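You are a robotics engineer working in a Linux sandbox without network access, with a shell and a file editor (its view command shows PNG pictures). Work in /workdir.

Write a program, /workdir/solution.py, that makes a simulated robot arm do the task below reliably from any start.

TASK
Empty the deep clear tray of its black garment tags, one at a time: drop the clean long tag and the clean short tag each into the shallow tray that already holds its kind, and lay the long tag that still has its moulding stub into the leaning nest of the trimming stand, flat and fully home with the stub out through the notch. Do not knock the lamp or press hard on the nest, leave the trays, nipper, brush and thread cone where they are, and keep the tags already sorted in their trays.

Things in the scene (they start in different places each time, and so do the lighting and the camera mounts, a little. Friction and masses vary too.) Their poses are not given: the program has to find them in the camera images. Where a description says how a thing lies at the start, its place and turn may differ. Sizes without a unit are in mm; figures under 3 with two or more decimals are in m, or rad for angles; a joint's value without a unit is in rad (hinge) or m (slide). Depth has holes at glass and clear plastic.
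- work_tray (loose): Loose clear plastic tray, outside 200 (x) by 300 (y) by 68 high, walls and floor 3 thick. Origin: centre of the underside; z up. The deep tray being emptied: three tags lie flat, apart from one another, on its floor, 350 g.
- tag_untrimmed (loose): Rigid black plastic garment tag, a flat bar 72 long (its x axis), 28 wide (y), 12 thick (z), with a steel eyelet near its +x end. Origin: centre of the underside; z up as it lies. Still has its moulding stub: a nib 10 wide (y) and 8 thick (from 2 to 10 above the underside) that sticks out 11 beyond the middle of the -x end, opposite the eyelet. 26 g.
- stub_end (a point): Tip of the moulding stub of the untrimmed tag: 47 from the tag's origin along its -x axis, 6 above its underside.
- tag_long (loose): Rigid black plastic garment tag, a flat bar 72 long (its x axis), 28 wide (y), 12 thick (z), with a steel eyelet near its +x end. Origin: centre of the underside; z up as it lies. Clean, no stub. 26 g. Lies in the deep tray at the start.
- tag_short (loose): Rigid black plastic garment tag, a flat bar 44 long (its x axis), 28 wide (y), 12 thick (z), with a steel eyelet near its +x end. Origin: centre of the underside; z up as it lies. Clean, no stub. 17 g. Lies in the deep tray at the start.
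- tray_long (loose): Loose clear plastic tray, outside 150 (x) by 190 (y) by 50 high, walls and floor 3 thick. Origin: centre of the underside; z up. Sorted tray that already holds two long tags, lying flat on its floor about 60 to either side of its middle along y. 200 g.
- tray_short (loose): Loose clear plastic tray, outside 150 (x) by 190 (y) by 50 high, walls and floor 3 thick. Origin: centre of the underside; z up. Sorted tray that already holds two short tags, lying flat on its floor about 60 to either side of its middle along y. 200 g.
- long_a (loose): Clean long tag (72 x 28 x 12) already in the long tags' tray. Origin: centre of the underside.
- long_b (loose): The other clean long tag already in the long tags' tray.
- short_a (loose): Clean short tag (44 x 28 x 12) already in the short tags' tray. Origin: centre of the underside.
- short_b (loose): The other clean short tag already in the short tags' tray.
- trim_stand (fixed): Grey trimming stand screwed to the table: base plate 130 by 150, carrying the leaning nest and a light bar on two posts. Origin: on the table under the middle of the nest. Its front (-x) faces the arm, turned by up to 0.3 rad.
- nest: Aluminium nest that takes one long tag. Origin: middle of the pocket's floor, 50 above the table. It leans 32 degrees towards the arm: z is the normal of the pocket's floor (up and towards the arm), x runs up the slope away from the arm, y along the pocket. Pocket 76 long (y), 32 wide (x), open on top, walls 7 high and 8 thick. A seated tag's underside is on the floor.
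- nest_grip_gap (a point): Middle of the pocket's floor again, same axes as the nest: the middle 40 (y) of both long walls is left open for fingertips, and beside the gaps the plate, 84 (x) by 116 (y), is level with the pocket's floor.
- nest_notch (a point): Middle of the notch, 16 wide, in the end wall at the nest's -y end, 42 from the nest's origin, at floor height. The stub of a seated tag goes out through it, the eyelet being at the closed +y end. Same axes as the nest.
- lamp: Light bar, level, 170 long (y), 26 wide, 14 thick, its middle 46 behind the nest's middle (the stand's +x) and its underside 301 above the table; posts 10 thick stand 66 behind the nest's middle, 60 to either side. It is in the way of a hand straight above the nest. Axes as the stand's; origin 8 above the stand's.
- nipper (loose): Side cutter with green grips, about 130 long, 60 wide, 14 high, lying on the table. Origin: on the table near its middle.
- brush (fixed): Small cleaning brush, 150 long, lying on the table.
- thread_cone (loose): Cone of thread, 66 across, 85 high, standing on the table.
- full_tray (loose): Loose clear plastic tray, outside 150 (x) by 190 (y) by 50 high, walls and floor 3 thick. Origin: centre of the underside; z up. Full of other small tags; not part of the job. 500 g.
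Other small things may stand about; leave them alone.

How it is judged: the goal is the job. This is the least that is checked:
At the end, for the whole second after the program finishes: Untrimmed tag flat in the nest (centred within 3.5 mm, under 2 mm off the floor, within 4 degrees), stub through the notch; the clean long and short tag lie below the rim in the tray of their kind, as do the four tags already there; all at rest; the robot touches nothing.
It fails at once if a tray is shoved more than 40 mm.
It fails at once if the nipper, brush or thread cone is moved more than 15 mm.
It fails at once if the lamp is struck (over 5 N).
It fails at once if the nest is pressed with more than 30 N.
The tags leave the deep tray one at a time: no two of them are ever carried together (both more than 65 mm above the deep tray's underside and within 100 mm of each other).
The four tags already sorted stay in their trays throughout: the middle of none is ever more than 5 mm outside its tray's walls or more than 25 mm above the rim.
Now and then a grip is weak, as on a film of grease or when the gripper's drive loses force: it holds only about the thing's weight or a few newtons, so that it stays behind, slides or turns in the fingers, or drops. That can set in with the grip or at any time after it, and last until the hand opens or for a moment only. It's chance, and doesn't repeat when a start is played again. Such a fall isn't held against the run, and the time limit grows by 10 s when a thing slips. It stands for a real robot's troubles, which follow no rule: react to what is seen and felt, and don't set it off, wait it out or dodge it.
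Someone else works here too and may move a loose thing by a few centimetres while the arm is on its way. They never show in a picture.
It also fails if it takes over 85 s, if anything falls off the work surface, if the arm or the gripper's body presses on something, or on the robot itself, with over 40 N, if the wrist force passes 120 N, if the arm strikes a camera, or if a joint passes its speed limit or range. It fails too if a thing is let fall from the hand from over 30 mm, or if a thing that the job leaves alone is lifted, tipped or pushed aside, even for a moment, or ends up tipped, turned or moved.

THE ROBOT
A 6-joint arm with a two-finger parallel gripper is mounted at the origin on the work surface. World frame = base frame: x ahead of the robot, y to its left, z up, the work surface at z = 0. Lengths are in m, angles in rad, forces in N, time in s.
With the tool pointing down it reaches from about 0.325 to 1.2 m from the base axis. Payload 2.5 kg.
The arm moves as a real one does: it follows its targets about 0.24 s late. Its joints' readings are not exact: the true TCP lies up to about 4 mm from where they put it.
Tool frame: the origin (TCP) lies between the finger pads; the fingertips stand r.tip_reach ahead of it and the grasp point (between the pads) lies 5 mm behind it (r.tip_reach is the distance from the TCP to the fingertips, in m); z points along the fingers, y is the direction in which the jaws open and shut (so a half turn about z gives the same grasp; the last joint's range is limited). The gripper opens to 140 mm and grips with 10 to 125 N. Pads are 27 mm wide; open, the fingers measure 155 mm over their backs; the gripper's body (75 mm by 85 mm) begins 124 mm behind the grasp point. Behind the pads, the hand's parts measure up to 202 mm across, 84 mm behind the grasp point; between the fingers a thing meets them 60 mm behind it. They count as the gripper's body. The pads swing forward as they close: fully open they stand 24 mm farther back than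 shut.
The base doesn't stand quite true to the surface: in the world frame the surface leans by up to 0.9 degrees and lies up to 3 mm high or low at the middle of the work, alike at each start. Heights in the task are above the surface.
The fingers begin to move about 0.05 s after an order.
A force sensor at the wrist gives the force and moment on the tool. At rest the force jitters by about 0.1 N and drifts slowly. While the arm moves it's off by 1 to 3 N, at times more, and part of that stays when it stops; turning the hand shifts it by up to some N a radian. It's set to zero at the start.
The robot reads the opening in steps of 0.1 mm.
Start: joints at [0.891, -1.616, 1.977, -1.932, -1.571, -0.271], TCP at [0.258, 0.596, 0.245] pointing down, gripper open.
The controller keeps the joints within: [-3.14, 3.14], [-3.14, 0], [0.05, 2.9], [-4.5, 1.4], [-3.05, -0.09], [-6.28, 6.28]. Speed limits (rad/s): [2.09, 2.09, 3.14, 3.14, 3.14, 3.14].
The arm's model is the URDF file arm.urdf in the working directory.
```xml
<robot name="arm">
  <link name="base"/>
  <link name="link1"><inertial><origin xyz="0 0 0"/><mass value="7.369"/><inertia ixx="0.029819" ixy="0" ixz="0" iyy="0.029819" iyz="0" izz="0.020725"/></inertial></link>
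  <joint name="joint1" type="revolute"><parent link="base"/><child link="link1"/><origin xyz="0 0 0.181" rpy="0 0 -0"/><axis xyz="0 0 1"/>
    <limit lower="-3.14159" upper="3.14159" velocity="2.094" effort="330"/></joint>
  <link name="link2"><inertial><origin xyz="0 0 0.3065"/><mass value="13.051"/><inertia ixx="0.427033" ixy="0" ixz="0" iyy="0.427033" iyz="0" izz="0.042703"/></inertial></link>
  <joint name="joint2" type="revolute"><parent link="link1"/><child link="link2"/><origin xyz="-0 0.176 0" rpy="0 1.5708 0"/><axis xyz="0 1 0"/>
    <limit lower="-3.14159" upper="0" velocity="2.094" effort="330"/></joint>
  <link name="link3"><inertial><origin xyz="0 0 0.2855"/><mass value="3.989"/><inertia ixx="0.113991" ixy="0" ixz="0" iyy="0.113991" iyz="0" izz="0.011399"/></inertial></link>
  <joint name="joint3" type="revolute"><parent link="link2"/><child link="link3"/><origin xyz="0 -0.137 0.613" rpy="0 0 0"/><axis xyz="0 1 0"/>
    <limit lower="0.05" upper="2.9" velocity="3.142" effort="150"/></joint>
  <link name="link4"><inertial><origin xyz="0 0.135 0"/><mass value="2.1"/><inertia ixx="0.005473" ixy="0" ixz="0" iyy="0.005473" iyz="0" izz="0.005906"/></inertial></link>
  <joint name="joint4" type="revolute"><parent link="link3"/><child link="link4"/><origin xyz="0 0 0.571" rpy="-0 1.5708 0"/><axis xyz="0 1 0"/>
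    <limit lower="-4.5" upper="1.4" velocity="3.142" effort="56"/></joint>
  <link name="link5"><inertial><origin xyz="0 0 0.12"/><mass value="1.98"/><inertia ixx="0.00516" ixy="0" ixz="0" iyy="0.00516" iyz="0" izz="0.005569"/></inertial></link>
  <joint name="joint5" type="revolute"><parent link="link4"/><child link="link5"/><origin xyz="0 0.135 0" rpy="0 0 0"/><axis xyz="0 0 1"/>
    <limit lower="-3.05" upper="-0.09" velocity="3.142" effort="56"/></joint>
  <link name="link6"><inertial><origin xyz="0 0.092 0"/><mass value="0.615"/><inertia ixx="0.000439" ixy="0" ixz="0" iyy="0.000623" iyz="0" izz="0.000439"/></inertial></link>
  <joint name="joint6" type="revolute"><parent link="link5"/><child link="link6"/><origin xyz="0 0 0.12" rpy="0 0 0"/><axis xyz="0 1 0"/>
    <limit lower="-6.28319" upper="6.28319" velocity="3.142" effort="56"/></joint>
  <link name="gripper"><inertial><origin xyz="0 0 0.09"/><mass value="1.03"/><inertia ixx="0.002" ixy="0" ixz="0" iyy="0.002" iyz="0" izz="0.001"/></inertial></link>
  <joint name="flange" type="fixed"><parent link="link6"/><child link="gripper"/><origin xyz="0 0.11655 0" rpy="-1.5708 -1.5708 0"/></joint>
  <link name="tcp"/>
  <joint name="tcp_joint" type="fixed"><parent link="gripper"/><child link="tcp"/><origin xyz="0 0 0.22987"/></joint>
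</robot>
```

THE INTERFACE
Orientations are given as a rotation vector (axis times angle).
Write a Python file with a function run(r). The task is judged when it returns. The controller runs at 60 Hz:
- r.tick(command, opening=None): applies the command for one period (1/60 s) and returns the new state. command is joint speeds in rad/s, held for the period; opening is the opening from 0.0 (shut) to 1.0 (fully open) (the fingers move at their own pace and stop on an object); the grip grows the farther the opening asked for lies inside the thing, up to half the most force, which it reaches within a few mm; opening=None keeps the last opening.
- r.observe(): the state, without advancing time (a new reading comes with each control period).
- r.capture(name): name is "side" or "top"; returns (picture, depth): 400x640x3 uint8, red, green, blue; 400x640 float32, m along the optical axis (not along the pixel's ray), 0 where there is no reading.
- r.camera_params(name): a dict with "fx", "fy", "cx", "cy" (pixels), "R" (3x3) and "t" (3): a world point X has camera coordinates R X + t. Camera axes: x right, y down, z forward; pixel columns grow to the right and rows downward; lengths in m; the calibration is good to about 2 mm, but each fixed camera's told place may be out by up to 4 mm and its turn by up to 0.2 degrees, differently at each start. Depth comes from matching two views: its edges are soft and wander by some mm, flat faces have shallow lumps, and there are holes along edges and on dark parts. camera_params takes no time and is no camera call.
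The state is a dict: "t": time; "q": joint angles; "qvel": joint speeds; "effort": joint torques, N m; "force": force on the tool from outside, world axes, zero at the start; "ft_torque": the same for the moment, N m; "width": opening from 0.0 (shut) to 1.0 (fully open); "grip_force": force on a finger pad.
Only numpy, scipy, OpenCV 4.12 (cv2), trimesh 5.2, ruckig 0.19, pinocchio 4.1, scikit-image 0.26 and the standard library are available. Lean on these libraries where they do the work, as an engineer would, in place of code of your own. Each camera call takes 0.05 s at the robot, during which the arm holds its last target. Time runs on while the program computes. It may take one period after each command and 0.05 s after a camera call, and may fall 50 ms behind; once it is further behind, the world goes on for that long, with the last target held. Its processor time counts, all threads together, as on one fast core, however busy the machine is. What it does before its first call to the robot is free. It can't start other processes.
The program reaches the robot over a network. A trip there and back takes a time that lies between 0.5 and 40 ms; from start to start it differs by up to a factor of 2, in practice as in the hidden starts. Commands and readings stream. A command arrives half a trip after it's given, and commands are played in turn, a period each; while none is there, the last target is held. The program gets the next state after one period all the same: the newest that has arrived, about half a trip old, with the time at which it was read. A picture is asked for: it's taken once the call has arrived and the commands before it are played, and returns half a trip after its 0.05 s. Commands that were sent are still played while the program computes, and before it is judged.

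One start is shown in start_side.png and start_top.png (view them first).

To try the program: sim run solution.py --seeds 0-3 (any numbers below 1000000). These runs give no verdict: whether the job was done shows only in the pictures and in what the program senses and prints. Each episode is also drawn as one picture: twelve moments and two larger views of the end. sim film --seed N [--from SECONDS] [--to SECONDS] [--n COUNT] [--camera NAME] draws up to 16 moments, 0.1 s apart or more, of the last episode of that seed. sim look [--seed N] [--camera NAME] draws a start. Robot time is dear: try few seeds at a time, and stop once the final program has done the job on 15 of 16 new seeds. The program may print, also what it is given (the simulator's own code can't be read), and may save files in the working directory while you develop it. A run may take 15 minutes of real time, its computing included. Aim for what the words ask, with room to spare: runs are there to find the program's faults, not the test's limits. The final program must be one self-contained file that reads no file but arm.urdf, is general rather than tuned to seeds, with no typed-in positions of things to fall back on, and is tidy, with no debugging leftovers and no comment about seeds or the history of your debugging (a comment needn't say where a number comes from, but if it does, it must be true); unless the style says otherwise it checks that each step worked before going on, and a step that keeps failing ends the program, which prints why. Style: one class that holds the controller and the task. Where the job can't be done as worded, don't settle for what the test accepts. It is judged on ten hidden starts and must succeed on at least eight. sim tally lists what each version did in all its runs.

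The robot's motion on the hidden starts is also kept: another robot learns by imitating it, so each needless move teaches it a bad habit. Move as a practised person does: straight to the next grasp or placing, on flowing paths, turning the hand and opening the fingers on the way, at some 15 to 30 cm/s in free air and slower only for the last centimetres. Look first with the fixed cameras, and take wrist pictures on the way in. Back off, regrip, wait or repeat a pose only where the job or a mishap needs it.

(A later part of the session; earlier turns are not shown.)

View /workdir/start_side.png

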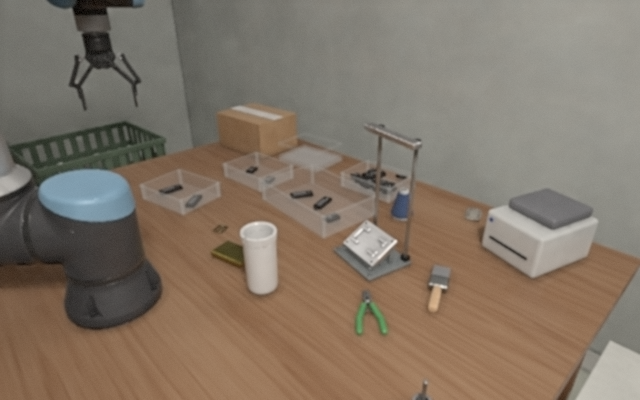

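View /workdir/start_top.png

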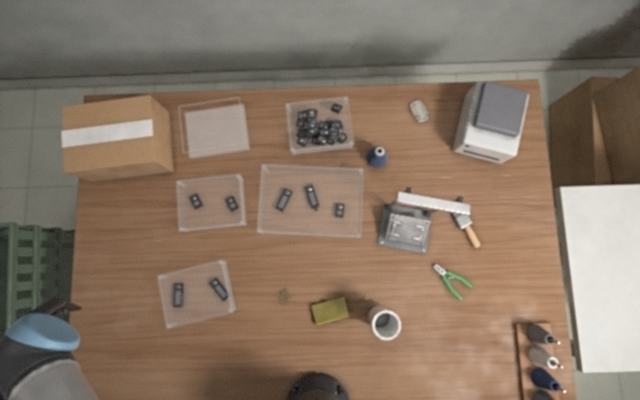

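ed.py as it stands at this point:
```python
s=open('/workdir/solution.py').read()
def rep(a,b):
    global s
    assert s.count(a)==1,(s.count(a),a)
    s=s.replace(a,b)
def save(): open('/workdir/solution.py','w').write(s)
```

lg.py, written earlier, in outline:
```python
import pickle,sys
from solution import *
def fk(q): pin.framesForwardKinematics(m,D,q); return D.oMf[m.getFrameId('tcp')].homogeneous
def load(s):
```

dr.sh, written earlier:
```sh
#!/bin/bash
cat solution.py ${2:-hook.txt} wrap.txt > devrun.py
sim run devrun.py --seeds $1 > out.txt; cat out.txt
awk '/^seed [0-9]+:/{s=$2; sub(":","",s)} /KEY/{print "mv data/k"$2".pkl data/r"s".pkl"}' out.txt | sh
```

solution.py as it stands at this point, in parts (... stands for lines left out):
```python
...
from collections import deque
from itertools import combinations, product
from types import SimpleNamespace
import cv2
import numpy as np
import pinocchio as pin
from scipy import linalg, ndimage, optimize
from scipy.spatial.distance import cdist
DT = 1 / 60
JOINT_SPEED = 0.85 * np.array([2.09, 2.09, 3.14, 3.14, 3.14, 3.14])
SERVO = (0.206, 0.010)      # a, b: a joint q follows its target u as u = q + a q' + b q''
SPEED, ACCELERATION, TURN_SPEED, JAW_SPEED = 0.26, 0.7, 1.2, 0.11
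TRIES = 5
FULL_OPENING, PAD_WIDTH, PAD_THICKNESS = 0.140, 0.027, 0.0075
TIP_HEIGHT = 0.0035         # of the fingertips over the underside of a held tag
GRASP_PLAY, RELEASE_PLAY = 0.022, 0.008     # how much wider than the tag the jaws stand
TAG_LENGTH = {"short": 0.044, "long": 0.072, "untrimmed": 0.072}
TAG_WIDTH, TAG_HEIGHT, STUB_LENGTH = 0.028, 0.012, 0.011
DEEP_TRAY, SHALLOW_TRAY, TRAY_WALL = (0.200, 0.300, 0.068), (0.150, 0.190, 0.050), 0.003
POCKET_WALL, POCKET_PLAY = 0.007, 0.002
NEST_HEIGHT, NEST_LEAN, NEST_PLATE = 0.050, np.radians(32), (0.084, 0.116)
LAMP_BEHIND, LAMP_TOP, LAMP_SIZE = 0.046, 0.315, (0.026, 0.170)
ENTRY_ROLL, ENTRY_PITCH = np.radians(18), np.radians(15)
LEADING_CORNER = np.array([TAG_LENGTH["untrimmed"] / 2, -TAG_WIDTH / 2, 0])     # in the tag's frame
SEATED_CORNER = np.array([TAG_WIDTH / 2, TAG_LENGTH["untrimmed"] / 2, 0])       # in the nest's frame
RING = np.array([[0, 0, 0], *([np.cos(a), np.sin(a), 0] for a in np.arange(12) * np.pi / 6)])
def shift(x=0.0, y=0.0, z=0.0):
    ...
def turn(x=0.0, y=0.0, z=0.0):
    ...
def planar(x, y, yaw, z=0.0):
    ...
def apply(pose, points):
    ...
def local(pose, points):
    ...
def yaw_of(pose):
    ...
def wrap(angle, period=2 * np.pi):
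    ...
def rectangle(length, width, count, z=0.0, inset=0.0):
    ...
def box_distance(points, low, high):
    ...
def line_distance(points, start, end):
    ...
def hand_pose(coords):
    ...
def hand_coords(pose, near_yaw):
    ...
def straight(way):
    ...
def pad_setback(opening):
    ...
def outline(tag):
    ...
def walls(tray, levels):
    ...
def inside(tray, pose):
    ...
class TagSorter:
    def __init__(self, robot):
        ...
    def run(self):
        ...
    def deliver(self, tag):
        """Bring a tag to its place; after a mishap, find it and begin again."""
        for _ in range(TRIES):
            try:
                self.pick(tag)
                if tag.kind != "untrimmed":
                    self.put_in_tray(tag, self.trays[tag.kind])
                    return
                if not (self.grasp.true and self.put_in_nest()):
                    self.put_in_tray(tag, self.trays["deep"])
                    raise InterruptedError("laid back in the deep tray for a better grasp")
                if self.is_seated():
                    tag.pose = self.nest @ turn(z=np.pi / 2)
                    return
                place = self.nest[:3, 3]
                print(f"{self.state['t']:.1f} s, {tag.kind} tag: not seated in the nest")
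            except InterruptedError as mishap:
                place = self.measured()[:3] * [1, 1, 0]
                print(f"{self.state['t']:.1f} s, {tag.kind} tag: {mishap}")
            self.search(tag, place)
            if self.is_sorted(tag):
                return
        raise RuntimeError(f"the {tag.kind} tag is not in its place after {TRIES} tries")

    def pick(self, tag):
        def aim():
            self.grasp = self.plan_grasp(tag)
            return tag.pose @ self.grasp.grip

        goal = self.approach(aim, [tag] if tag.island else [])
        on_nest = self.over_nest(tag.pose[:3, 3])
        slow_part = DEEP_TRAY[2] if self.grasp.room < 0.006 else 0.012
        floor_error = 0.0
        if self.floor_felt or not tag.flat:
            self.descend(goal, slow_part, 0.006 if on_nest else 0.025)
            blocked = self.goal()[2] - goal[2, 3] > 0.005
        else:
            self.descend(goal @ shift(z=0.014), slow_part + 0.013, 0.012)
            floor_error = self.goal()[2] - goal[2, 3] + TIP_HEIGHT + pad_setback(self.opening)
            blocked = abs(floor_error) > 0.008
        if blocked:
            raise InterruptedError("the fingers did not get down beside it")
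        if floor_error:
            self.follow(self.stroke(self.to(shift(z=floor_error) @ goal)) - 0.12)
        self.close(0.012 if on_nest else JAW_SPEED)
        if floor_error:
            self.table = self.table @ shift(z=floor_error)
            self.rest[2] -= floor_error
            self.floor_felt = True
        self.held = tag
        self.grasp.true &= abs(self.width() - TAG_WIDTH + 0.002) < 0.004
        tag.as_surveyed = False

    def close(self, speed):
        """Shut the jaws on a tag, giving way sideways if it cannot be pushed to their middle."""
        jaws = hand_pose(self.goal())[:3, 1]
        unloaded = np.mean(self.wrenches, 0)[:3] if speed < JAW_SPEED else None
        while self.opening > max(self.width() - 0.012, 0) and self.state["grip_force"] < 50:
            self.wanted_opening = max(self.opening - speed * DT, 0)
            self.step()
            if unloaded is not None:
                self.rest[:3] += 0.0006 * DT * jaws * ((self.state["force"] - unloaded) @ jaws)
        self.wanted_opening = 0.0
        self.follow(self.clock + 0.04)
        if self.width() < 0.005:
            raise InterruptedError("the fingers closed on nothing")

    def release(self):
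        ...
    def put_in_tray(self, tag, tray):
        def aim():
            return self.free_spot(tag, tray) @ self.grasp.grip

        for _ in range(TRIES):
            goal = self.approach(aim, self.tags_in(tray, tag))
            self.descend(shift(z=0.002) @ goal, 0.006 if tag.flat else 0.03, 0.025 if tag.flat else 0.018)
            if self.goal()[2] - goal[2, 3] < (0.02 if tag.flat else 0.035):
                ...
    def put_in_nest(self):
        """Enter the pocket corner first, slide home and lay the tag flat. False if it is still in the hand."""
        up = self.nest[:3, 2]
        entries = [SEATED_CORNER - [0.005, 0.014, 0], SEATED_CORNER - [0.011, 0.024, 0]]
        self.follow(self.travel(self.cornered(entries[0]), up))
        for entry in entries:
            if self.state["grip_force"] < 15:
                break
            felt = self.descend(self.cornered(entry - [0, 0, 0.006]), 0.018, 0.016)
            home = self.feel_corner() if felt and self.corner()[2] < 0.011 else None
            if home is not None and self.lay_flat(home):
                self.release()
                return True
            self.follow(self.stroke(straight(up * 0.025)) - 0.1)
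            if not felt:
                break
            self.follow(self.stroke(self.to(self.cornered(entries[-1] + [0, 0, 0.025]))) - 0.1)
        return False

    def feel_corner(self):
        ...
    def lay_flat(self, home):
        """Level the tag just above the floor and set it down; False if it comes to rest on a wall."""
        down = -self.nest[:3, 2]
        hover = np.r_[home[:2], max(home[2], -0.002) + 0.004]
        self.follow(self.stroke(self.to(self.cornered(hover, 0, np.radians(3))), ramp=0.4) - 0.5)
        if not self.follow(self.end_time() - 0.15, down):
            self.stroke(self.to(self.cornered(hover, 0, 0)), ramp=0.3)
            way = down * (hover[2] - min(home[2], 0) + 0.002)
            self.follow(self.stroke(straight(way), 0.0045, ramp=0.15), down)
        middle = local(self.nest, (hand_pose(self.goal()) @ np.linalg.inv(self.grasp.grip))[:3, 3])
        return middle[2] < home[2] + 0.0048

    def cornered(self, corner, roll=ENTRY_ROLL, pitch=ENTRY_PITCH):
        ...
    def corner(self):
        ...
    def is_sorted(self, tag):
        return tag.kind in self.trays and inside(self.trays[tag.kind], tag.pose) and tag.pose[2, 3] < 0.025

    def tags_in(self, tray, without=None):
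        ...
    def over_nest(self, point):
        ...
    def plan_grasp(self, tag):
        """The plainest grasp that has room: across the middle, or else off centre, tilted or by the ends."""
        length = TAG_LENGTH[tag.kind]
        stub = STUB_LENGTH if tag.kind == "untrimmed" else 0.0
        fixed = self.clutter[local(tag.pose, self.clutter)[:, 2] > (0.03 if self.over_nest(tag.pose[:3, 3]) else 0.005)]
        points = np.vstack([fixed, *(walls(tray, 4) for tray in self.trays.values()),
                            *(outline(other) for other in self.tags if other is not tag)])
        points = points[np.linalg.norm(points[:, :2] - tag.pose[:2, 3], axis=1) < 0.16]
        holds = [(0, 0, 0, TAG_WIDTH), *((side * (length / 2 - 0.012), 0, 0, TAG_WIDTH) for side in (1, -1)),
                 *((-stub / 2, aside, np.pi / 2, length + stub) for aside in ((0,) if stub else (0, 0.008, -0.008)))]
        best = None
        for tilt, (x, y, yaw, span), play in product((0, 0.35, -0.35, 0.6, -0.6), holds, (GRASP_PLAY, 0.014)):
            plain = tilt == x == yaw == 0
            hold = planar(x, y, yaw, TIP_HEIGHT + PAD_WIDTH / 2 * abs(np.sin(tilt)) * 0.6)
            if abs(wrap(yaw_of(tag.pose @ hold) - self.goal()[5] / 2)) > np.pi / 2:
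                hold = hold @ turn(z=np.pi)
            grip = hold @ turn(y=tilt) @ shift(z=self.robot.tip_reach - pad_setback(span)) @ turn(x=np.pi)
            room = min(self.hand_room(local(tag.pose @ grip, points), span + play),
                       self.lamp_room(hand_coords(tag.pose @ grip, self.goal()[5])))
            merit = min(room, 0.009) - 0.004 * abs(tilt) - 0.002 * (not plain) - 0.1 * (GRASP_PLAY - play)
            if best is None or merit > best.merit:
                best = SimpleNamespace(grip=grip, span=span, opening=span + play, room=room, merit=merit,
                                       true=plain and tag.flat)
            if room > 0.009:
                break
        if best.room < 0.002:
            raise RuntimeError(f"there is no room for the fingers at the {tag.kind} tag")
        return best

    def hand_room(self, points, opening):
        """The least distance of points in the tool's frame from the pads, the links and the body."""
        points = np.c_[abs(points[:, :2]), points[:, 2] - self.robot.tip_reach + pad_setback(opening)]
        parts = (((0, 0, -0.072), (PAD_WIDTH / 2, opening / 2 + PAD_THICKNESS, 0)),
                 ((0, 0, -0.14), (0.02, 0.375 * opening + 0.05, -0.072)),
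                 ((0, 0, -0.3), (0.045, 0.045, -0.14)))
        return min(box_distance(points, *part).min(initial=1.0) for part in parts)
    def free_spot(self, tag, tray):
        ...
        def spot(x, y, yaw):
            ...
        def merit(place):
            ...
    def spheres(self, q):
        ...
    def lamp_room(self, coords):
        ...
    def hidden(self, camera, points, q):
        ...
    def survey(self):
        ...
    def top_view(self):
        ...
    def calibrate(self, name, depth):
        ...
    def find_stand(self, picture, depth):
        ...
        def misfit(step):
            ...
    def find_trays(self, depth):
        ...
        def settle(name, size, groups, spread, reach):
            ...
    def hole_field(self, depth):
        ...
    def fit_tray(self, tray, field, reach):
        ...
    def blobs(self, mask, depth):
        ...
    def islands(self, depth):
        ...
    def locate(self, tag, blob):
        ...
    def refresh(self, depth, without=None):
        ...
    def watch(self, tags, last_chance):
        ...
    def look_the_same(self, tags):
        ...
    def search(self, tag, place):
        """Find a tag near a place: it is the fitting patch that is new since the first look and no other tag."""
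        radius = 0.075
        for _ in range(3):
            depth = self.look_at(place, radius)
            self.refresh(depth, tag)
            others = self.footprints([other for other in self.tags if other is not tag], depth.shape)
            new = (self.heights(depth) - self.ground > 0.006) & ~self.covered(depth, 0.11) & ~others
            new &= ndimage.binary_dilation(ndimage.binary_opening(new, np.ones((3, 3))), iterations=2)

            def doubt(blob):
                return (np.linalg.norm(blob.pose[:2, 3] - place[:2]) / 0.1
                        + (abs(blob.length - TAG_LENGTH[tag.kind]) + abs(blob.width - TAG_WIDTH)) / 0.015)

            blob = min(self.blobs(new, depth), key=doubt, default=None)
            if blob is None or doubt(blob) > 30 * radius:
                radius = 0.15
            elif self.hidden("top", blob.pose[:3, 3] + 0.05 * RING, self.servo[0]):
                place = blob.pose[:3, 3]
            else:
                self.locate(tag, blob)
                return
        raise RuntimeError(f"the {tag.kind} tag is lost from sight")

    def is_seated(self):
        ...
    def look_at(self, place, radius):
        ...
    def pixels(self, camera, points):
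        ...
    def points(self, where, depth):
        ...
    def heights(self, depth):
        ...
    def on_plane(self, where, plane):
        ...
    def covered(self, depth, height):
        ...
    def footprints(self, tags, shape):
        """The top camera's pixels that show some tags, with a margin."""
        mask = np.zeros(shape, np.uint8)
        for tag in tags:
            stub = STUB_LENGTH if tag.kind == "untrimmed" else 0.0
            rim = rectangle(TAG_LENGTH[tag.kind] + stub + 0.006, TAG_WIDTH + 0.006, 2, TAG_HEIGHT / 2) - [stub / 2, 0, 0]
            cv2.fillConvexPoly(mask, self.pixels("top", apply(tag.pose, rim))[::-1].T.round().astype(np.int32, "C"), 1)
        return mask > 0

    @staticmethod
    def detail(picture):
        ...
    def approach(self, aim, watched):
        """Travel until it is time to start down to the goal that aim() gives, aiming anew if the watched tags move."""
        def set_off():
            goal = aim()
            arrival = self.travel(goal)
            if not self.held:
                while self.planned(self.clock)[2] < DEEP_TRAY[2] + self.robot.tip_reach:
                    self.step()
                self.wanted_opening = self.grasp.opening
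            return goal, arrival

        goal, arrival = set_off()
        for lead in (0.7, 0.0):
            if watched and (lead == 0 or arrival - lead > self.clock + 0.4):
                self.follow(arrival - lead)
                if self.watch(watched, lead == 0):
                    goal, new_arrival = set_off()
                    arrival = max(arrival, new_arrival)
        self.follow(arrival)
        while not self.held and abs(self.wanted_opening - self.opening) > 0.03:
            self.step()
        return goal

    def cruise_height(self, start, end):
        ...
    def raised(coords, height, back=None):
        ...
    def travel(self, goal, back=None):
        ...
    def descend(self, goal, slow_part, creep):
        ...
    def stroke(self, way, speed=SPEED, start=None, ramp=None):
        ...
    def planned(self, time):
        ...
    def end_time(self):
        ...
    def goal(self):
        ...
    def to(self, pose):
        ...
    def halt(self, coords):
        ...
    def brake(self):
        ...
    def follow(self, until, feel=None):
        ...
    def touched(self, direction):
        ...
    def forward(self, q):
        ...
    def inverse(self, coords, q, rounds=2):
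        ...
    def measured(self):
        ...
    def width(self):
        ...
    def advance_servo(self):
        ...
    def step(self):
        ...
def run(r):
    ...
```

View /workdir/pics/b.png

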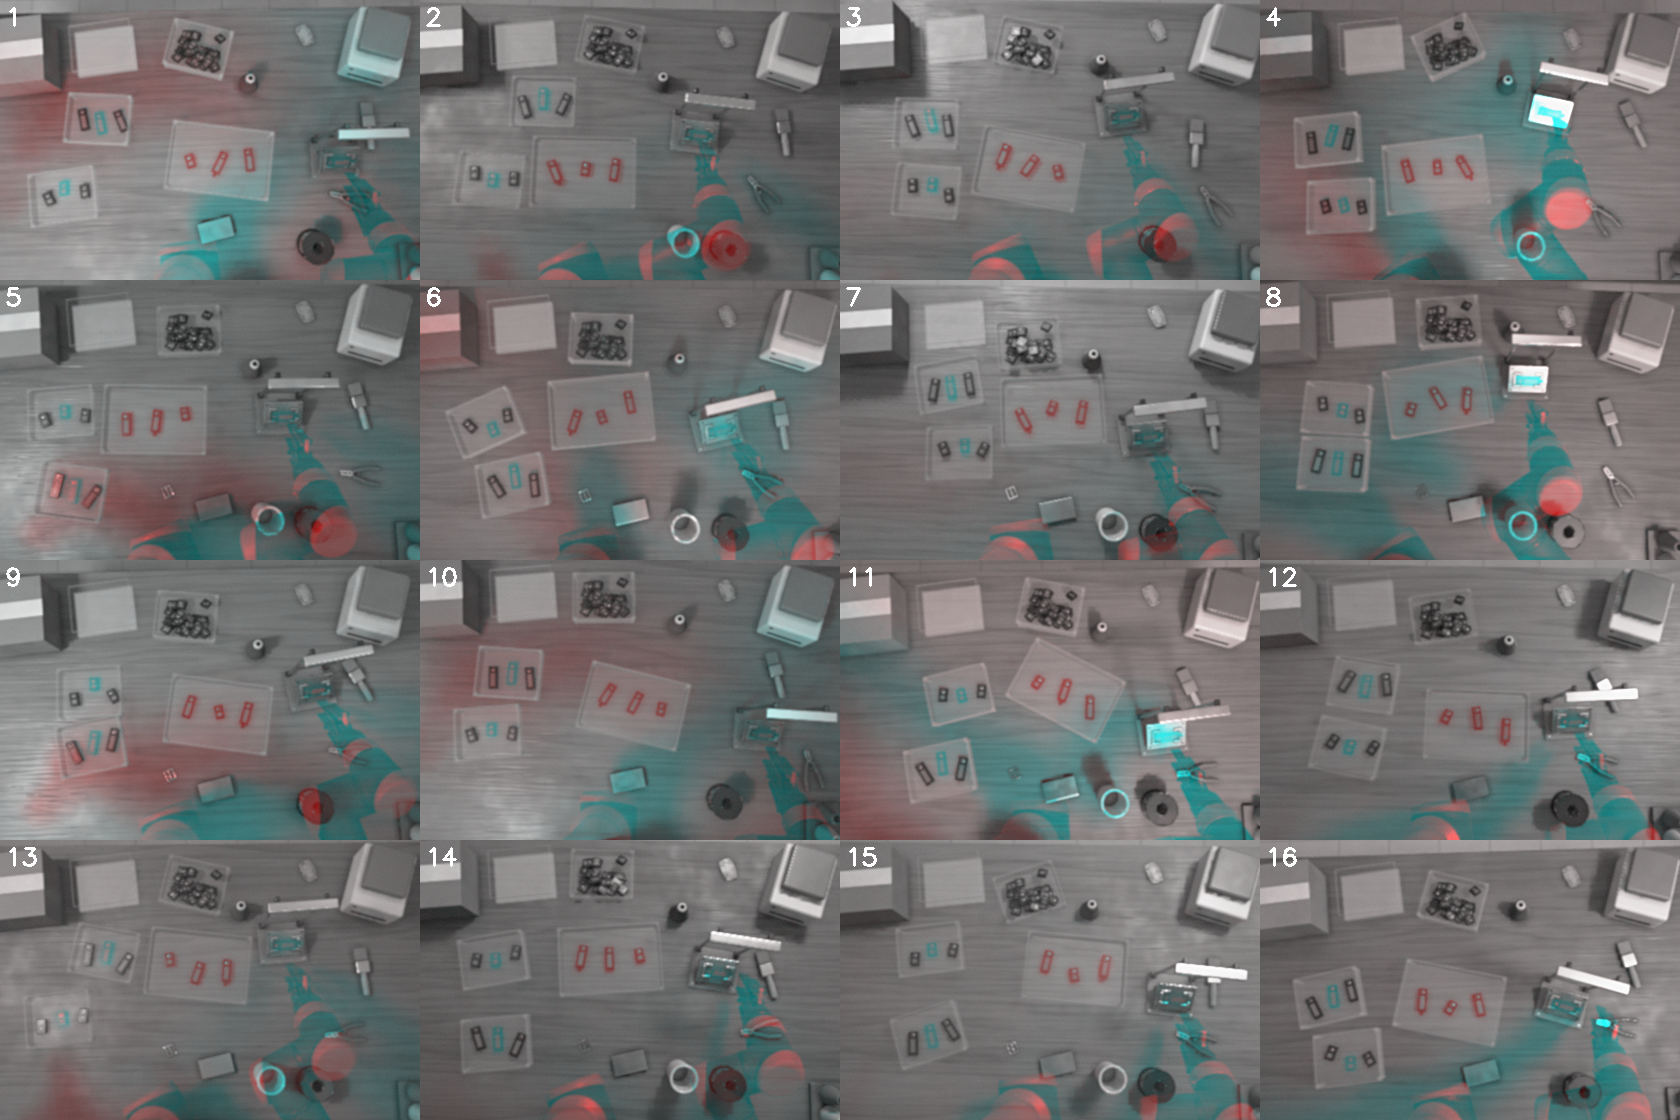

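```bash
cd /workdir; python3 - <<'E'
from ed import *
rep("""            way = down * (hover[2] - min(home[2], 0) + 0.002)
            self.follow(self.stroke(straight(way), 0.0045, ramp=0.15), down)""","""            way = down * (hover[2] - min(home[2], 0))
            self.follow(self.stroke(straight(way), 0.003, ramp=0.15), down)""")
rep("slow_part + 0.013, 0.012)","slow_part + 0.013, 0.011)")
rep("""        self.follow(self.travel(self.cornered(entries[0]), up))
        for entry in entries:
            if self.state["grip_force"] < 15:
                break
""","""        arrival = self.travel(self.cornered(entries[0]), up)
        while self.clock < arrival:
            self.follow(self.clock + DT / 2)
            if self.state["grip_force"] < 4 and self.width() > TAG_WIDTH - 0.002 and self.goal()[2] - self.measured()[2] < 0.01:
                self.brake()        # too weak a grip to feel with: the tag would only turn in the fingers
                return False
        for entry in entries:
""")
rep("""            if self.state["grip_force"] < 4 and self.width() > TAG_WIDTH - 0.002 and self.goal()[2] - self.measured()[2] < 0.01:
                self.brake()        # too weak a grip to feel with: the tag would only turn in the fingers
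""","""            if self.state["grip_force"] < 4:    # too weak to feel with: the tag would only turn in the fingers
                self.brake()
""")
save()
E
cp hook.txt hookA.txt; cat >> hookA.txt <<'E'

Base=Dev
class Dev(Base):
    dropped=None
    def step(s):
        if s.dropped is None:
            s.dropped=set(); s.rng=np.random.default_rng(int(abs(s.stand[0,3])*1e3)); s.frac={k:s.rng.uniform(.1,.95) for k in TAG_LENGTH}; s.ft=0
        t=s.held
        if t and t.kind not in s.dropped:
            dest=(s.trays[t.kind].pose if t.kind in s.trays else s.nest)[:2,3]; a=t.pose[:2,3]
            if np.linalg.norm(s.planned(s.clock)[:2]-a)>s.frac[t.kind]*np.linalg.norm(dest-a):
                s.dropped.add(t.kind); s.ft=12; s.p('DROP',t.kind,'%.2f'%s.frac[t.kind])
        if s.ft>0:
            s.ft-=1; s.opening=.0305; super().step()
            if s.ft==0: s.opening=0.
        else: super().step()
E
./dr.sh 17-20 hookA.txt | grep -v "KEY\|drawn\|printed"
```

```text
seed 17: ran (28.57 s, 0.15 s of it while the program computed)
  peaks (forces smoothed over 0.04 s; joint_speed as a share of its limit): {'wrist_N': 22.81, 'joint_speed': 0.57}
      [6.6] DROP short 0.70
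    7.4 s, short tag: it slipped out of the fingers
      [8.5] locate short [  3.7  316.19   0.  ] yaw 1.54 flat True [45.03 29.64  0.06]
      [13.4] DROP long 0.64
    14.1 s, long tag: it slipped out of the fingers
      [15.6] locate long [-187.5   199.92    6.19] yaw 0.97 flat False [77.79 16.86  0.68]
      [15.6] grasp long False room 16 span 28 [-24.     0.    17.09] flat False
      [25.4] DROP untrimmed 0.36
    26.1 s, untrimmed tag: it slipped out of the fingers
      [26.9] locate untrimmed [  -4.59 -218.17    0.  ] yaw 0.02 flat True [78.01 27.47  3.75]
      [26.9] nestF 0
    Stopped: there is no room for the fingers at the untrimmed tag
seed 18: ran (10.4 s, 0.15 s of it while the program computed)
  peaks (forces smoothed over 0.04 s; joint_speed as a share of its limit): {'wrist_N': 15.36, 'joint_speed': 0.24}
      [6.1] DROP short 0.28
    6.8 s, short tag: it slipped out of the fingers
      [8.6] nestF 0
    Stopped: the short tag is lost from sight
seed 19: ran (10.94 s, 0.09 s of it while the program computed)
  peaks (forces smoothed over 0.04 s; joint_speed as a share of its limit): {'wrist_N': 13.15, 'joint_speed': 0.25}
      [6.9] DROP long 0.64
    7.6 s, long tag: it slipped out of the fingers
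      [9.2] nestF 0
    Stopped: the long tag is lost from sight
seed 20: ran (28.09 s, 0.14 s of it while the program computed)
  peaks (forces smoothed over 0.04 s; joint_speed as a share of its limit): {'wrist_N': 13.57, 'joint_speed': 0.48}
      [6.8] DROP long 0.43
    7.5 s, long tag: it slipped out of the fingers
      [8.4] locate long [-124.64  259.7    -3.  ] yaw 1.17 flat True [71.41 29.07  1.41]
      [8.4] grasp long True room 8 span 28 [ 0.    0.   17.09] flat True
      [19.3] DROP short 0.72
    20.0 s, short tag: it slipped out of the fingers
      [21.0] locate short [12.7 -1.6  0. ] yaw 0.50 flat True [45.51 28.83  0.31]
      [21.0] locate short [  5.04 459.65   0.  ] yaw 1.08 flat True [46.07 27.75  0.43]
      [25.1] DROP untrimmed 0.33
    25.8 s, untrimmed tag: it slipped out of the fingers
      [26.5] locate untrimmed [-61.25 -76.54   0.  ] yaw 1.48 flat True [78.76 27.51  4.38]
      [26.5] nestF 0
    Stopped: there is no room for the fingers at the untrimmed tag
4 run
```

```bash
cd /workdir; python3 - <<'E'
from lg import *
rows=[]
for s in (17,18,19,20):
    d=load(s);im,z=d['pics'][-2][3];p=d['ptop'];v,u=np.mgrid[:400,:640]
    X=local(d['table'],(np.stack([(u-p['cx'])/p['fx']*z,(v-p['cy'])/p['fy']*z,z],-1)-p['t'])@p['R'])
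    c=cv2.applyColorMap(np.clip((X[...,2]+.01)/.1*255,0,255).astype(np.uint8),cv2.COLORMAP_TURBO);c[z==0]=0
    rows.append(cv2.resize(np.hstack([im[140:330,130:450,::-1],c[140:330,130:450],d['pics'][-1][3][0][120:310,130:450,::-1]]),None,fx=2,fy=2))
cv2.imwrite('pics/a.png',np.vstack(rows))
E
python3 lg.py 18 4 10 pics/b.png
```

View /workdir/pics/a.png

View /workdir/pics/b.png

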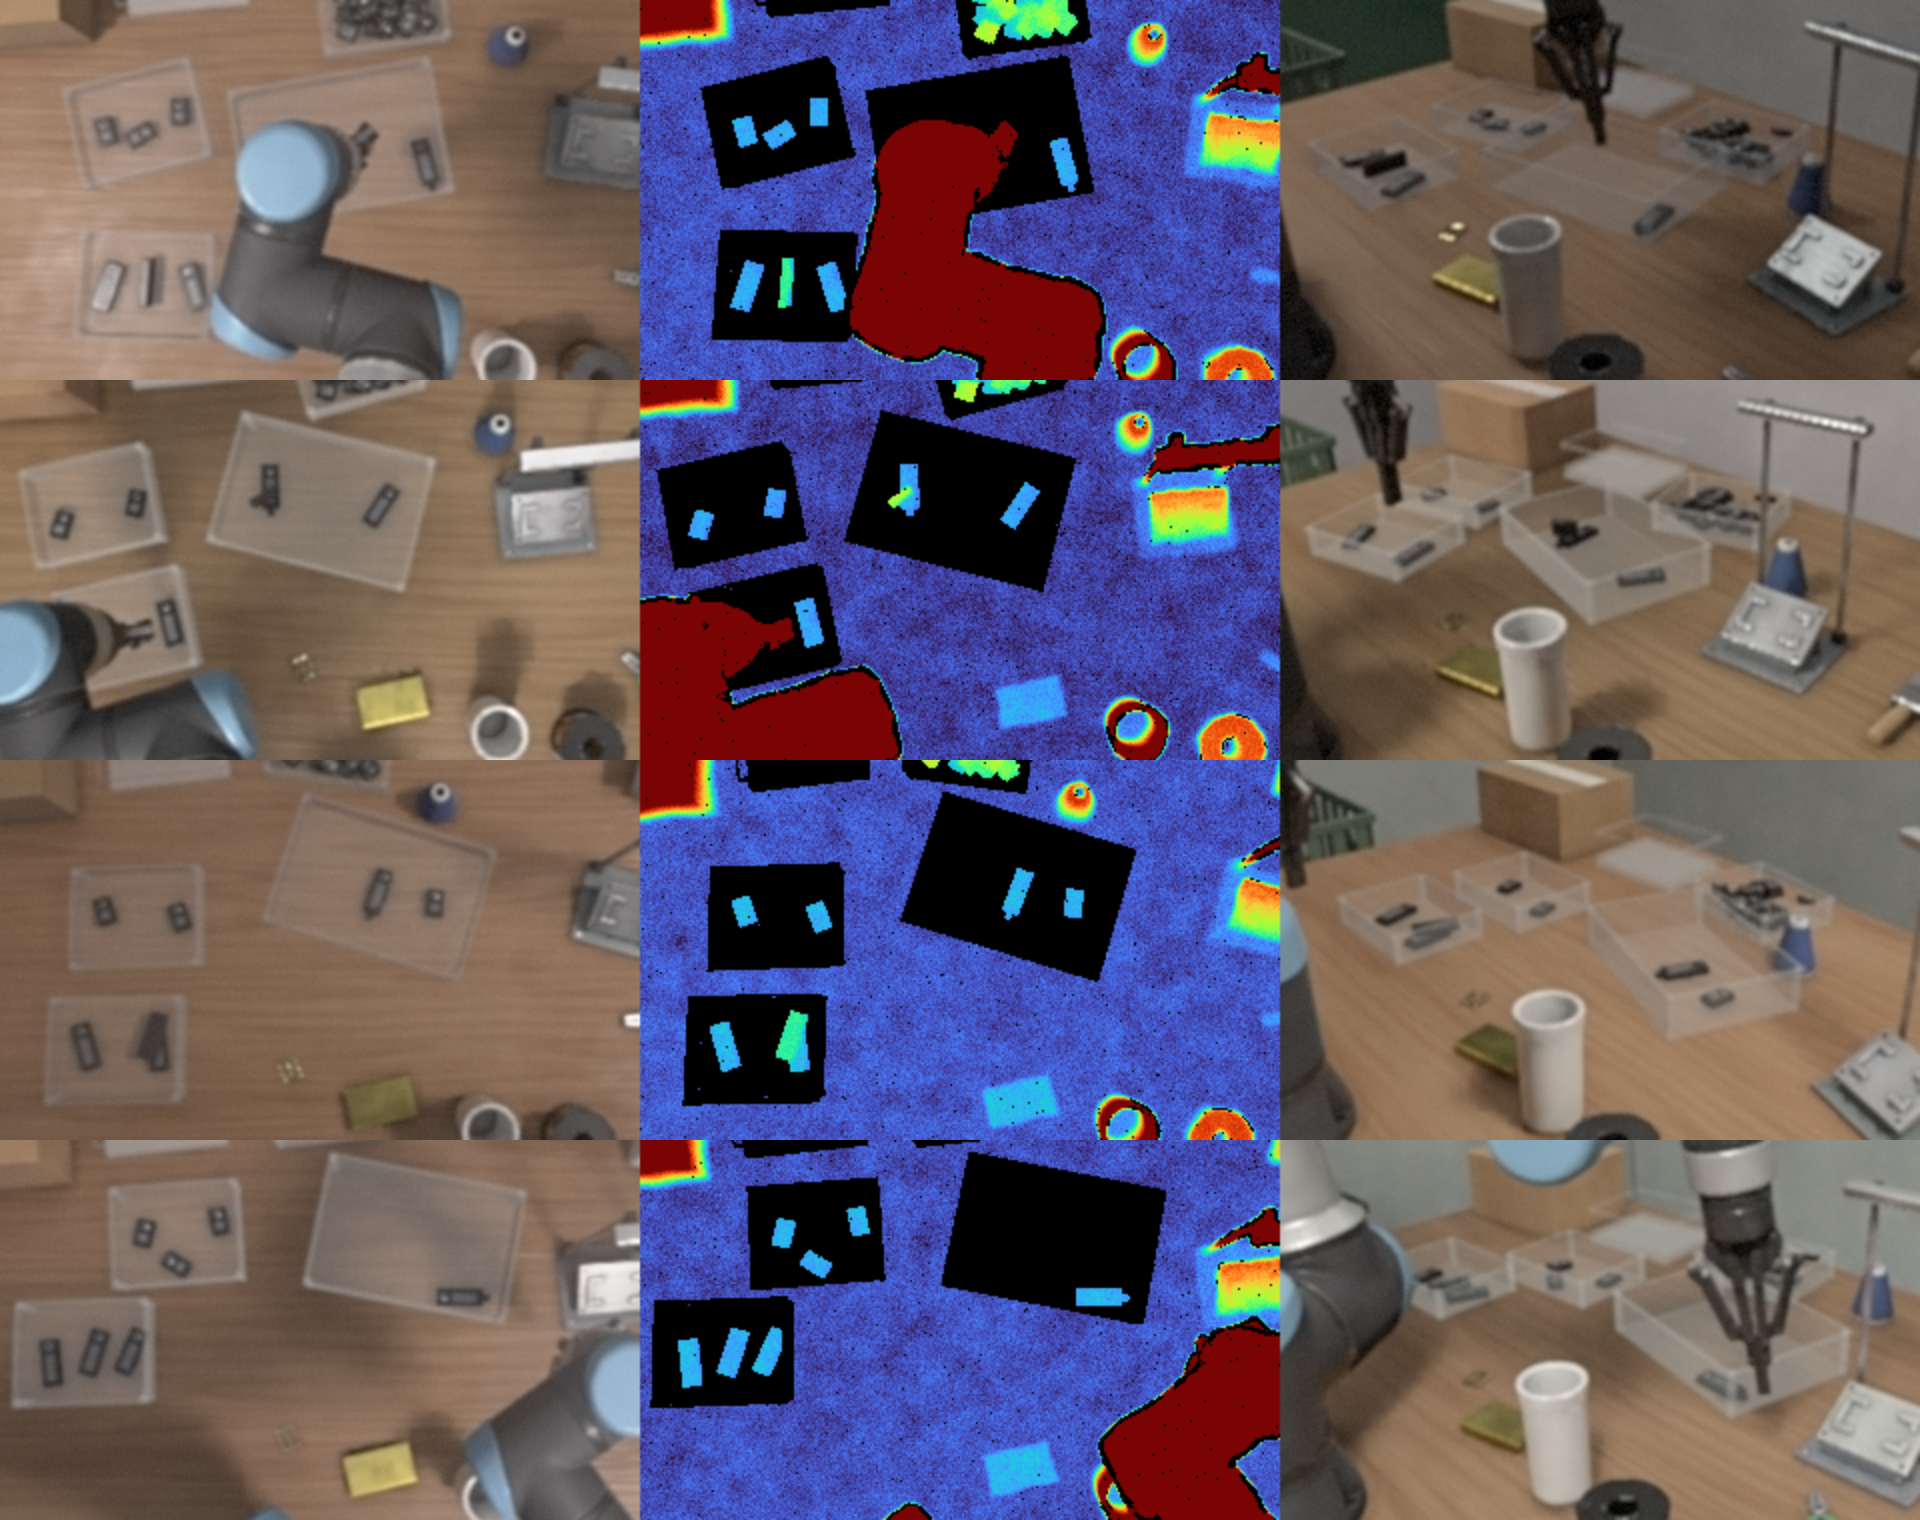

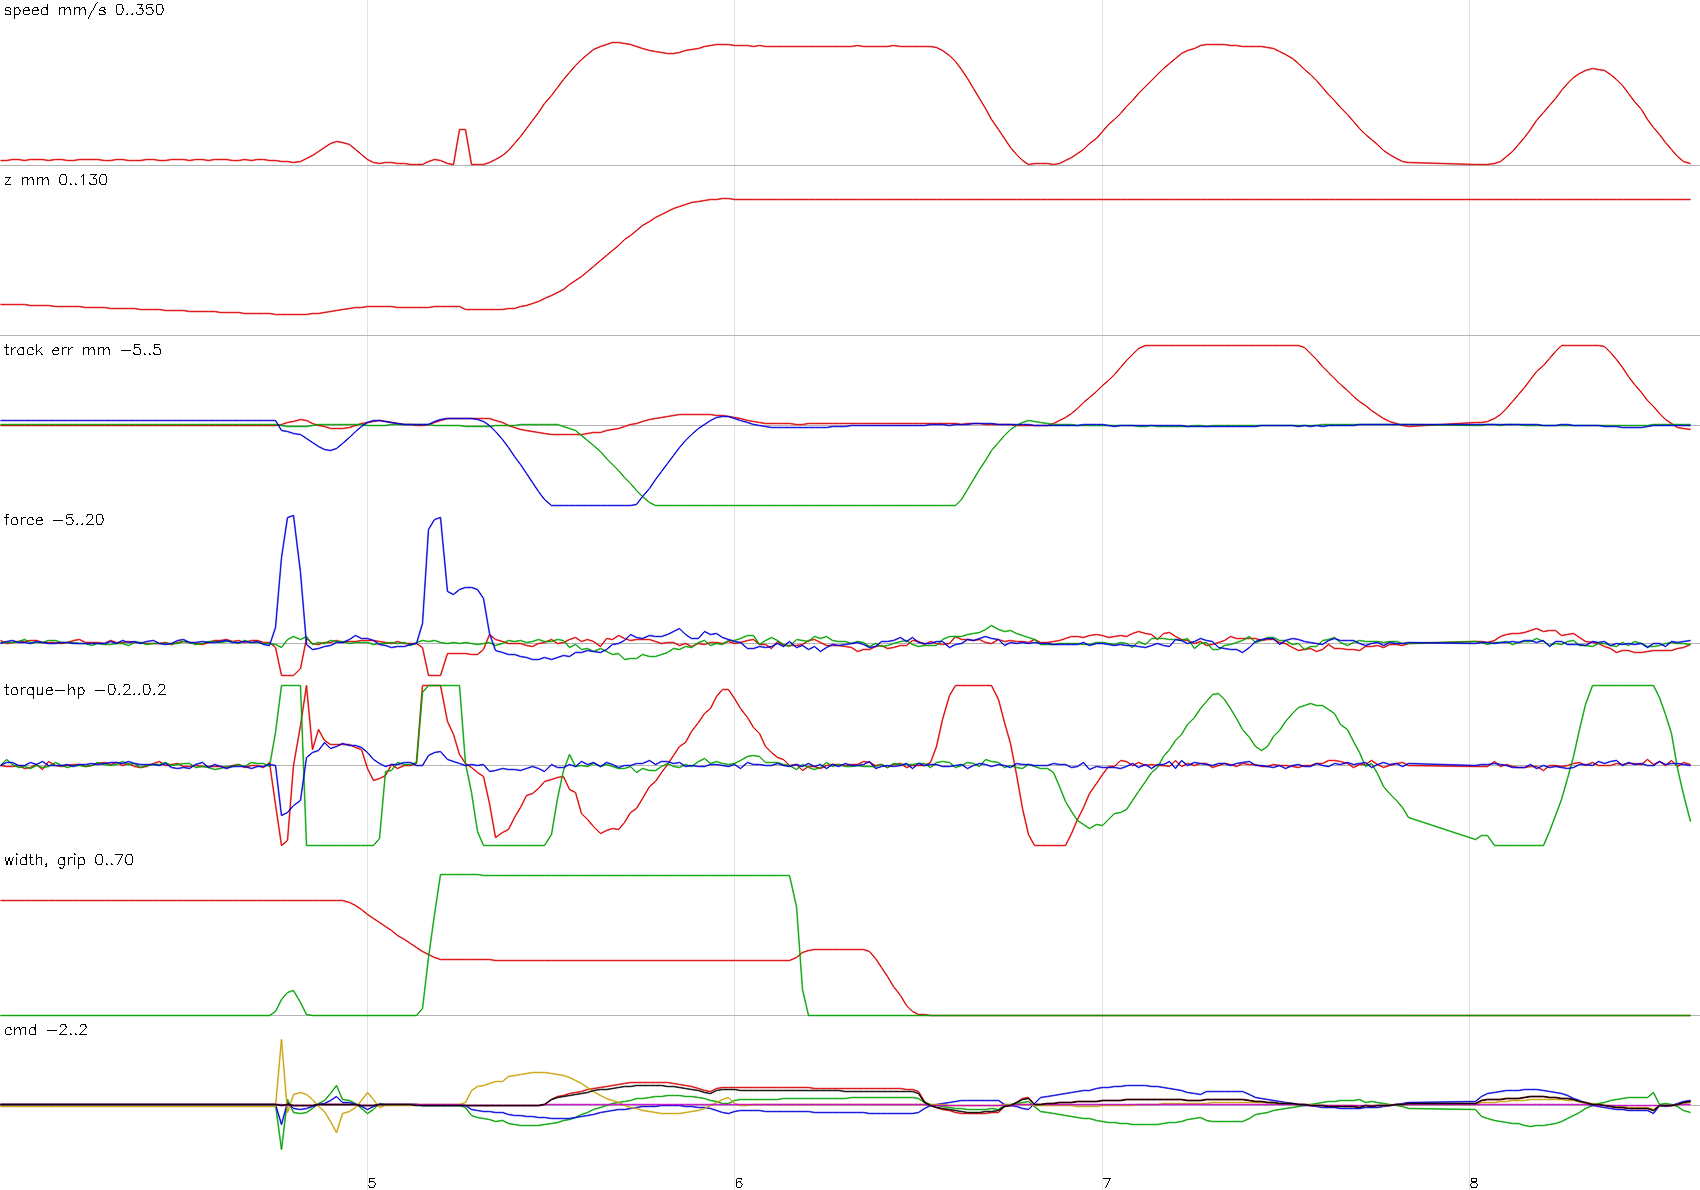

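```bash
cd /workdir; python3 - <<'E'
from ed import *
# where it was last in the hand
rep("""                place = self.measured()[:3] * [1, 1, 0]
""","""                place = tag.pose[:3, 3]
""")
rep("""            self.step()
            if self.held and self.width() < 0.003:
                self.held = None
""","""            self.step()
            if self.held and self.width() < 0.003:
                self.held.pose = shift(*self.planned(self.clock - 0.1)[:2])
                self.held = None
""")
rep("""            new = (self.heights(depth) - self.ground > 0.006) & ~self.covered(depth, 0.11) & ~others
""","""            ground = np.where(others, TRAY_WALL + TAG_HEIGHT, self.ground)
            new = (self.heights(depth) - ground > 0.006) & ~self.covered(depth, 0.11)
""")
rep("tag.pose[2, 3] < 0.025","tag.pose[2, 3] + TAG_HEIGHT < 0.046")
rep("""        return tag.kind in self.trays and inside(self.trays[tag.kind], tag.pose) and tag.pose[2, 3] + TAG_HEIGHT < 0.046
""","""        tray = self.trays.get(tag.kind)
        return tray is not None and inside(tray, tag.pose) and tag.pose[2, 3] + TAG_HEIGHT < tray.size[2] - 0.004
""")
rep("""            self.grasp = self.plan_grasp(tag)
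            return tag.pose @ self.grasp.grip

        goal = self.approach(aim, [tag] if tag.island else [])
        on_nest = self.over_nest(tag.pose[:3, 3])
        slow_part = DEEP_TRAY[2] if self.grasp.room < 0.006 else 0.012
""","""            self.grasp = self.plan_grasp(tag)
            if self.grasp.room < 0.006:
                self.pull_clear(tag)
                raise InterruptedError("drawn out from where the fingers had no room")
            return tag.pose @ self.grasp.grip, self.grasp.opening

        goal = self.approach(aim, [tag] if tag.island else [])
        on_nest = self.over_nest(tag.pose[:3, 3])
        slow_part = DEEP_TRAY[2] if self.grasp.room < 0.009 else 0.012
""")
rep("""    def close(self, speed):""",'''    def pull_clear(self, tag):
        """Press the shut fingertips lightly on a tag and draw it away from what it lies against."""
        points = self.obstacles(tag)
        points = points[points[:, 2] < 0.1] * [1, 1, 0]
        half = tag.pose[:3, 0] * [1, 1, 0] * (TAG_LENGTH[tag.kind] - TAG_WIDTH) / 2

        def gap(way):
            middle = tag.pose[:3, 3] * [1, 1, 0] + way
            return line_distance(points, middle - half, middle + half).min(initial=0.045)

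        least = min(gap(0), TAG_WIDTH / 2 + 0.004) - 0.002
        ways = [way for way in np.vstack([RING[1:] * distance for distance in (0.03, 0.06, 0.1)])
                if all(gap(way * share) > least for share in np.linspace(0.1, 1, 10))]
        way = max(ways, key=lambda way: gap(way) - 0.1 * np.linalg.norm(way), default=np.zeros(3))
        yaw = self.goal()[5] / 2 + wrap(yaw_of(tag.pose) - self.goal()[5] / 2, np.pi)
        press = np.r_[tag.pose[:3, 3] + [0, 0, TAG_HEIGHT + self.robot.tip_reach - 0.008], 0, 0, yaw]
        if gap(way) < gap(0) + 0.004 or min(self.lamp_room(press), self.lamp_room(press + straight(way))) < 0.005:
            raise RuntimeError(f"there is no room for the fingers at the {tag.kind} tag")
        press[:3] += 0.004 * way / np.linalg.norm(way)
        if not self.descend(self.approach(lambda: (hand_pose(press), 0.0), []), 0.016, 0.008):
            return
        unloaded = np.mean(list(self.wrenches)[:5], 0)[2]
        end = self.stroke(straight(way), 0.04, self.clock + 0.5)
        while self.clock < end:
            self.step()
            self.rest[2] += 0.00018 * DT * (self.state["force"][2] - unloaded - 6.0)
        tag.pose = shift(*way) @ tag.pose

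    def close(self, speed):''')
rep("""            return self.free_spot(tag, tray) @ self.grasp.grip

""","""            return self.free_spot(tag, tray) @ turn(x=roll) @ self.grasp.grip, 0.0

        on_edge = self.width() < TAG_HEIGHT + 0.002
        roll = 0.55 if on_edge and tray is self.trays["deep"] else 0.0      # so that it topples flat
""")
rep("""            self.descend(shift(z=0.002) @ goal, 0.006 if tag.flat else 0.03, 0.025 if tag.flat else 0.018)
""","""            self.descend(shift(z=0.002) @ goal, *((0.006, 0.025) if tag.flat else (0.03, 0.016)))
""")
rep("""            goal = aim()
            arrival = self.travel(goal)""","""            goal, opening = aim()
            arrival = self.travel(goal)""")
rep("self.wanted_opening = self.grasp.opening","self.wanted_opening = opening")
rep('''"""Travel until it is time to start down to the goal that aim() gives, aiming anew if the watched tags move."""''','''"""Travel until it is time to start down. aim() gives the goal and the opening, anew if watched tags move."""''')
rep("""        stub = STUB_LENGTH if tag.kind == "untrimmed" else 0.0
        fixed = self.clutter[local(tag.pose, self.clutter)[:, 2] > (0.03 if self.over_nest(tag.pose[:3, 3]) else 0.005)]
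        points = np.vstack([fixed, *(walls(tray, 4) for tray in self.trays.values()),
                            *(outline(other) for other in self.tags if other is not tag)])
        points = points[np.linalg.norm(points[:, :2] - tag.pose[:2, 3], axis=1) < 0.16]
        holds = [(0, 0, 0, TAG_WIDTH), *((side * (length / 2 - 0.012), 0, 0, TAG_WIDTH) for side in (1, -1)),
                 *((-stub / 2, aside, np.pi / 2, length + stub) for aside in ((0,) if stub else (0, 0.008, -0.008)))]
""","""        points = self.obstacles(tag)
        holds = [(side * (length / 2 - 0.012), 0, 0, TAG_WIDTH) for side in (0, 1, -1)]
        if tag.kind != "untrimmed":
            holds += [(0, aside, np.pi / 2, length) for aside in (0, 0.008, -0.008)]
""")
rep("""        if best.room < 0.002:
            raise RuntimeError(f"there is no room for the fingers at the {tag.kind} tag")
        return best
""",'''        return best

    def obstacles(self, tag):
        """Points on whatever rises beside a tag."""
        points = np.vstack([*(walls(tray, 4) for tray in self.trays.values()), self.clutter,
                            *(outline(other) for other in self.tags if other is not tag)])
        x, y, z = local(tag.pose, points).T
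        return points[(np.hypot(x, y) < 0.2) & (z > (0.03 if self.over_nest(tag.pose[:3, 3]) else 0.005))]
''')
rep("TRIES = 5","TRIES = 6")
save()
E
./dr.sh 17-20 hookA.txt | grep -v "KEY\|drawn,\|printed"
```

```text
seed 17: ran (42.46 s, 0.17 s of it while the program computed)
  peaks (forces smoothed over 0.04 s; joint_speed as a share of its limit): {'wrist_N': 19.12, 'joint_speed': 0.57}
      [6.6] DROP short 0.70
    7.4 s, short tag: it slipped out of the fingers
      [8.5] locate short [-16.83  17.98   3.  ] yaw -0.90 flat True [45.06 29.8   0.48]
      [13.4] DROP long 0.64
    14.1 s, long tag: it slipped out of the fingers
      [14.5] locate long [ 13.4  -88.39   7.93] yaw 0.80 flat False [77.96 17.91  1.22]
      [14.5] grasp long False room 17 span 28 [24.    0.   17.09] flat False
      [24.3] DROP untrimmed 0.36
    25.0 s, untrimmed tag: it slipped out of the fingers
      [26.0] locate untrimmed [ 5.07 21.56  3.  ] yaw 0.18 flat True [77.74 27.56  5.14]
      [26.0] grasp untrimmed True room 0 span 28 [ 0.    0.   17.09] flat True
    30.0 s, untrimmed tag: drawn out from where the fingers had no room
      [37.6] home [ 6.5  -7.18 -1.57]
      [39.8] flat True -0.0 grip 61
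      [40.5] locate long [-1.08  1.99 13.21] yaw -0.01 flat False [72.2  18.69  0.06]
    Done after 40.5 s: both clean tags are seen in their trays, the third in the nest.
      [40.5] nestF 9
seed 18: ran (9.31 s, 0.13 s of it while the program computed)
  peaks (forces smoothed over 0.04 s; joint_speed as a share of its limit): {'wrist_N': 15.36, 'joint_speed': 0.24}
      [6.1] DROP short 0.28
    6.8 s, short tag: it slipped out of the fingers
      [7.7] locate short [ 13.62 -53.86   3.  ] yaw -0.36 flat True [43.69 29.87  1.05]
      [7.7] grasp short True room 0 span 28 [ 0.    0.   17.09] flat True
      [7.7] nestF 0
    Stopped: there is no room for the fingers at the short tag
seed 19: ran (35.68 s, 0.19 s of it while the program computed)
  peaks (forces smoothed over 0.04 s; joint_speed as a share of its limit): {'wrist_N': 13.14, 'joint_speed': 0.45}
      [6.9] DROP long 0.64
    7.6 s, long tag: it slipped out of the fingers
      [8.2] locate long [-26.56  -0.67  14.23] yaw -0.30 flat False [71.56 28.83  1.26]
      [13.7] DROP short 0.70
    14.3 s, short tag: it slipped out of the fingers
      [15.1] locate short [ 14.07 -88.78   0.  ] yaw 0.02 flat True [41.6  29.65  0.25]
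      [15.1] grasp short True room 9 span 28 [ 0.    0.   17.09] flat True
      [23.7] DROP untrimmed 0.36
    24.4 s, untrimmed tag: it slipped out of the fingers
      [25.3] locate untrimmed [ 22.33 -26.58   0.  ] yaw 0.31 flat True [75.8  27.15  1.91]
      [25.3] grasp untrimmed True room 9 span 28 [ 0.    0.   17.09] flat True
      [31.2] home [ 1.39 -1.74 -0.78]
      [32.9] flat True 1.5 grip 62
      [33.7] locate long [-0.12 -0.03  0.19] yaw 0.00 flat False [71.91 28.94  0.79]
    Done after 33.7 s: both clean tags are seen in their trays, the third in the nest.
      [33.7] nestF 11
seed 20: ran (44.21 s, 0.17 s of it while the program computed)
  peaks (forces smoothed over 0.04 s; joint_speed as a share of its limit): {'wrist_N': 13.59, 'joint_speed': 0.48}
      [6.8] DROP long 0.43
    7.5 s, long tag: it slipped out of the fingers
      [8.1] locate long [-8.37 19.87  0.  ] yaw 0.94 flat True [71.79 27.96  1.2 ]
      [8.1] grasp long True room 8 span 28 [ 0.    0.   17.09] flat True
      [20.9] DROP short 0.72
    21.5 s, short tag: it slipped out of the fingers
      [22.4] locate short [14.59 -1.68  0.  ] yaw 0.61 flat True [45.85 28.68  0.5 ]
      [22.4] locate short [-29.24  29.17   3.  ] yaw 1.40 flat True [46.12 28.71  0.24]
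      [26.5] DROP untrimmed 0.33
    27.2 s, untrimmed tag: it slipped out of the fingers
      [27.9] locate untrimmed [12.24 69.92  3.  ] yaw 1.43 flat True [76.79 28.11  4.22]
      [27.9] grasp untrimmed True room 0 span 28 [ 0.    0.   17.09] flat True
    32.0 s, untrimmed tag: drawn out from where the fingers had no room
      [39.3] home [ 3.12  0.35 -1.05]
      [41.5] flat True 0.0 grip 61
    Done after 42.2 s: both clean tags are seen in their trays, the third in the nest.
      [42.2] nestF 9
4 run
```

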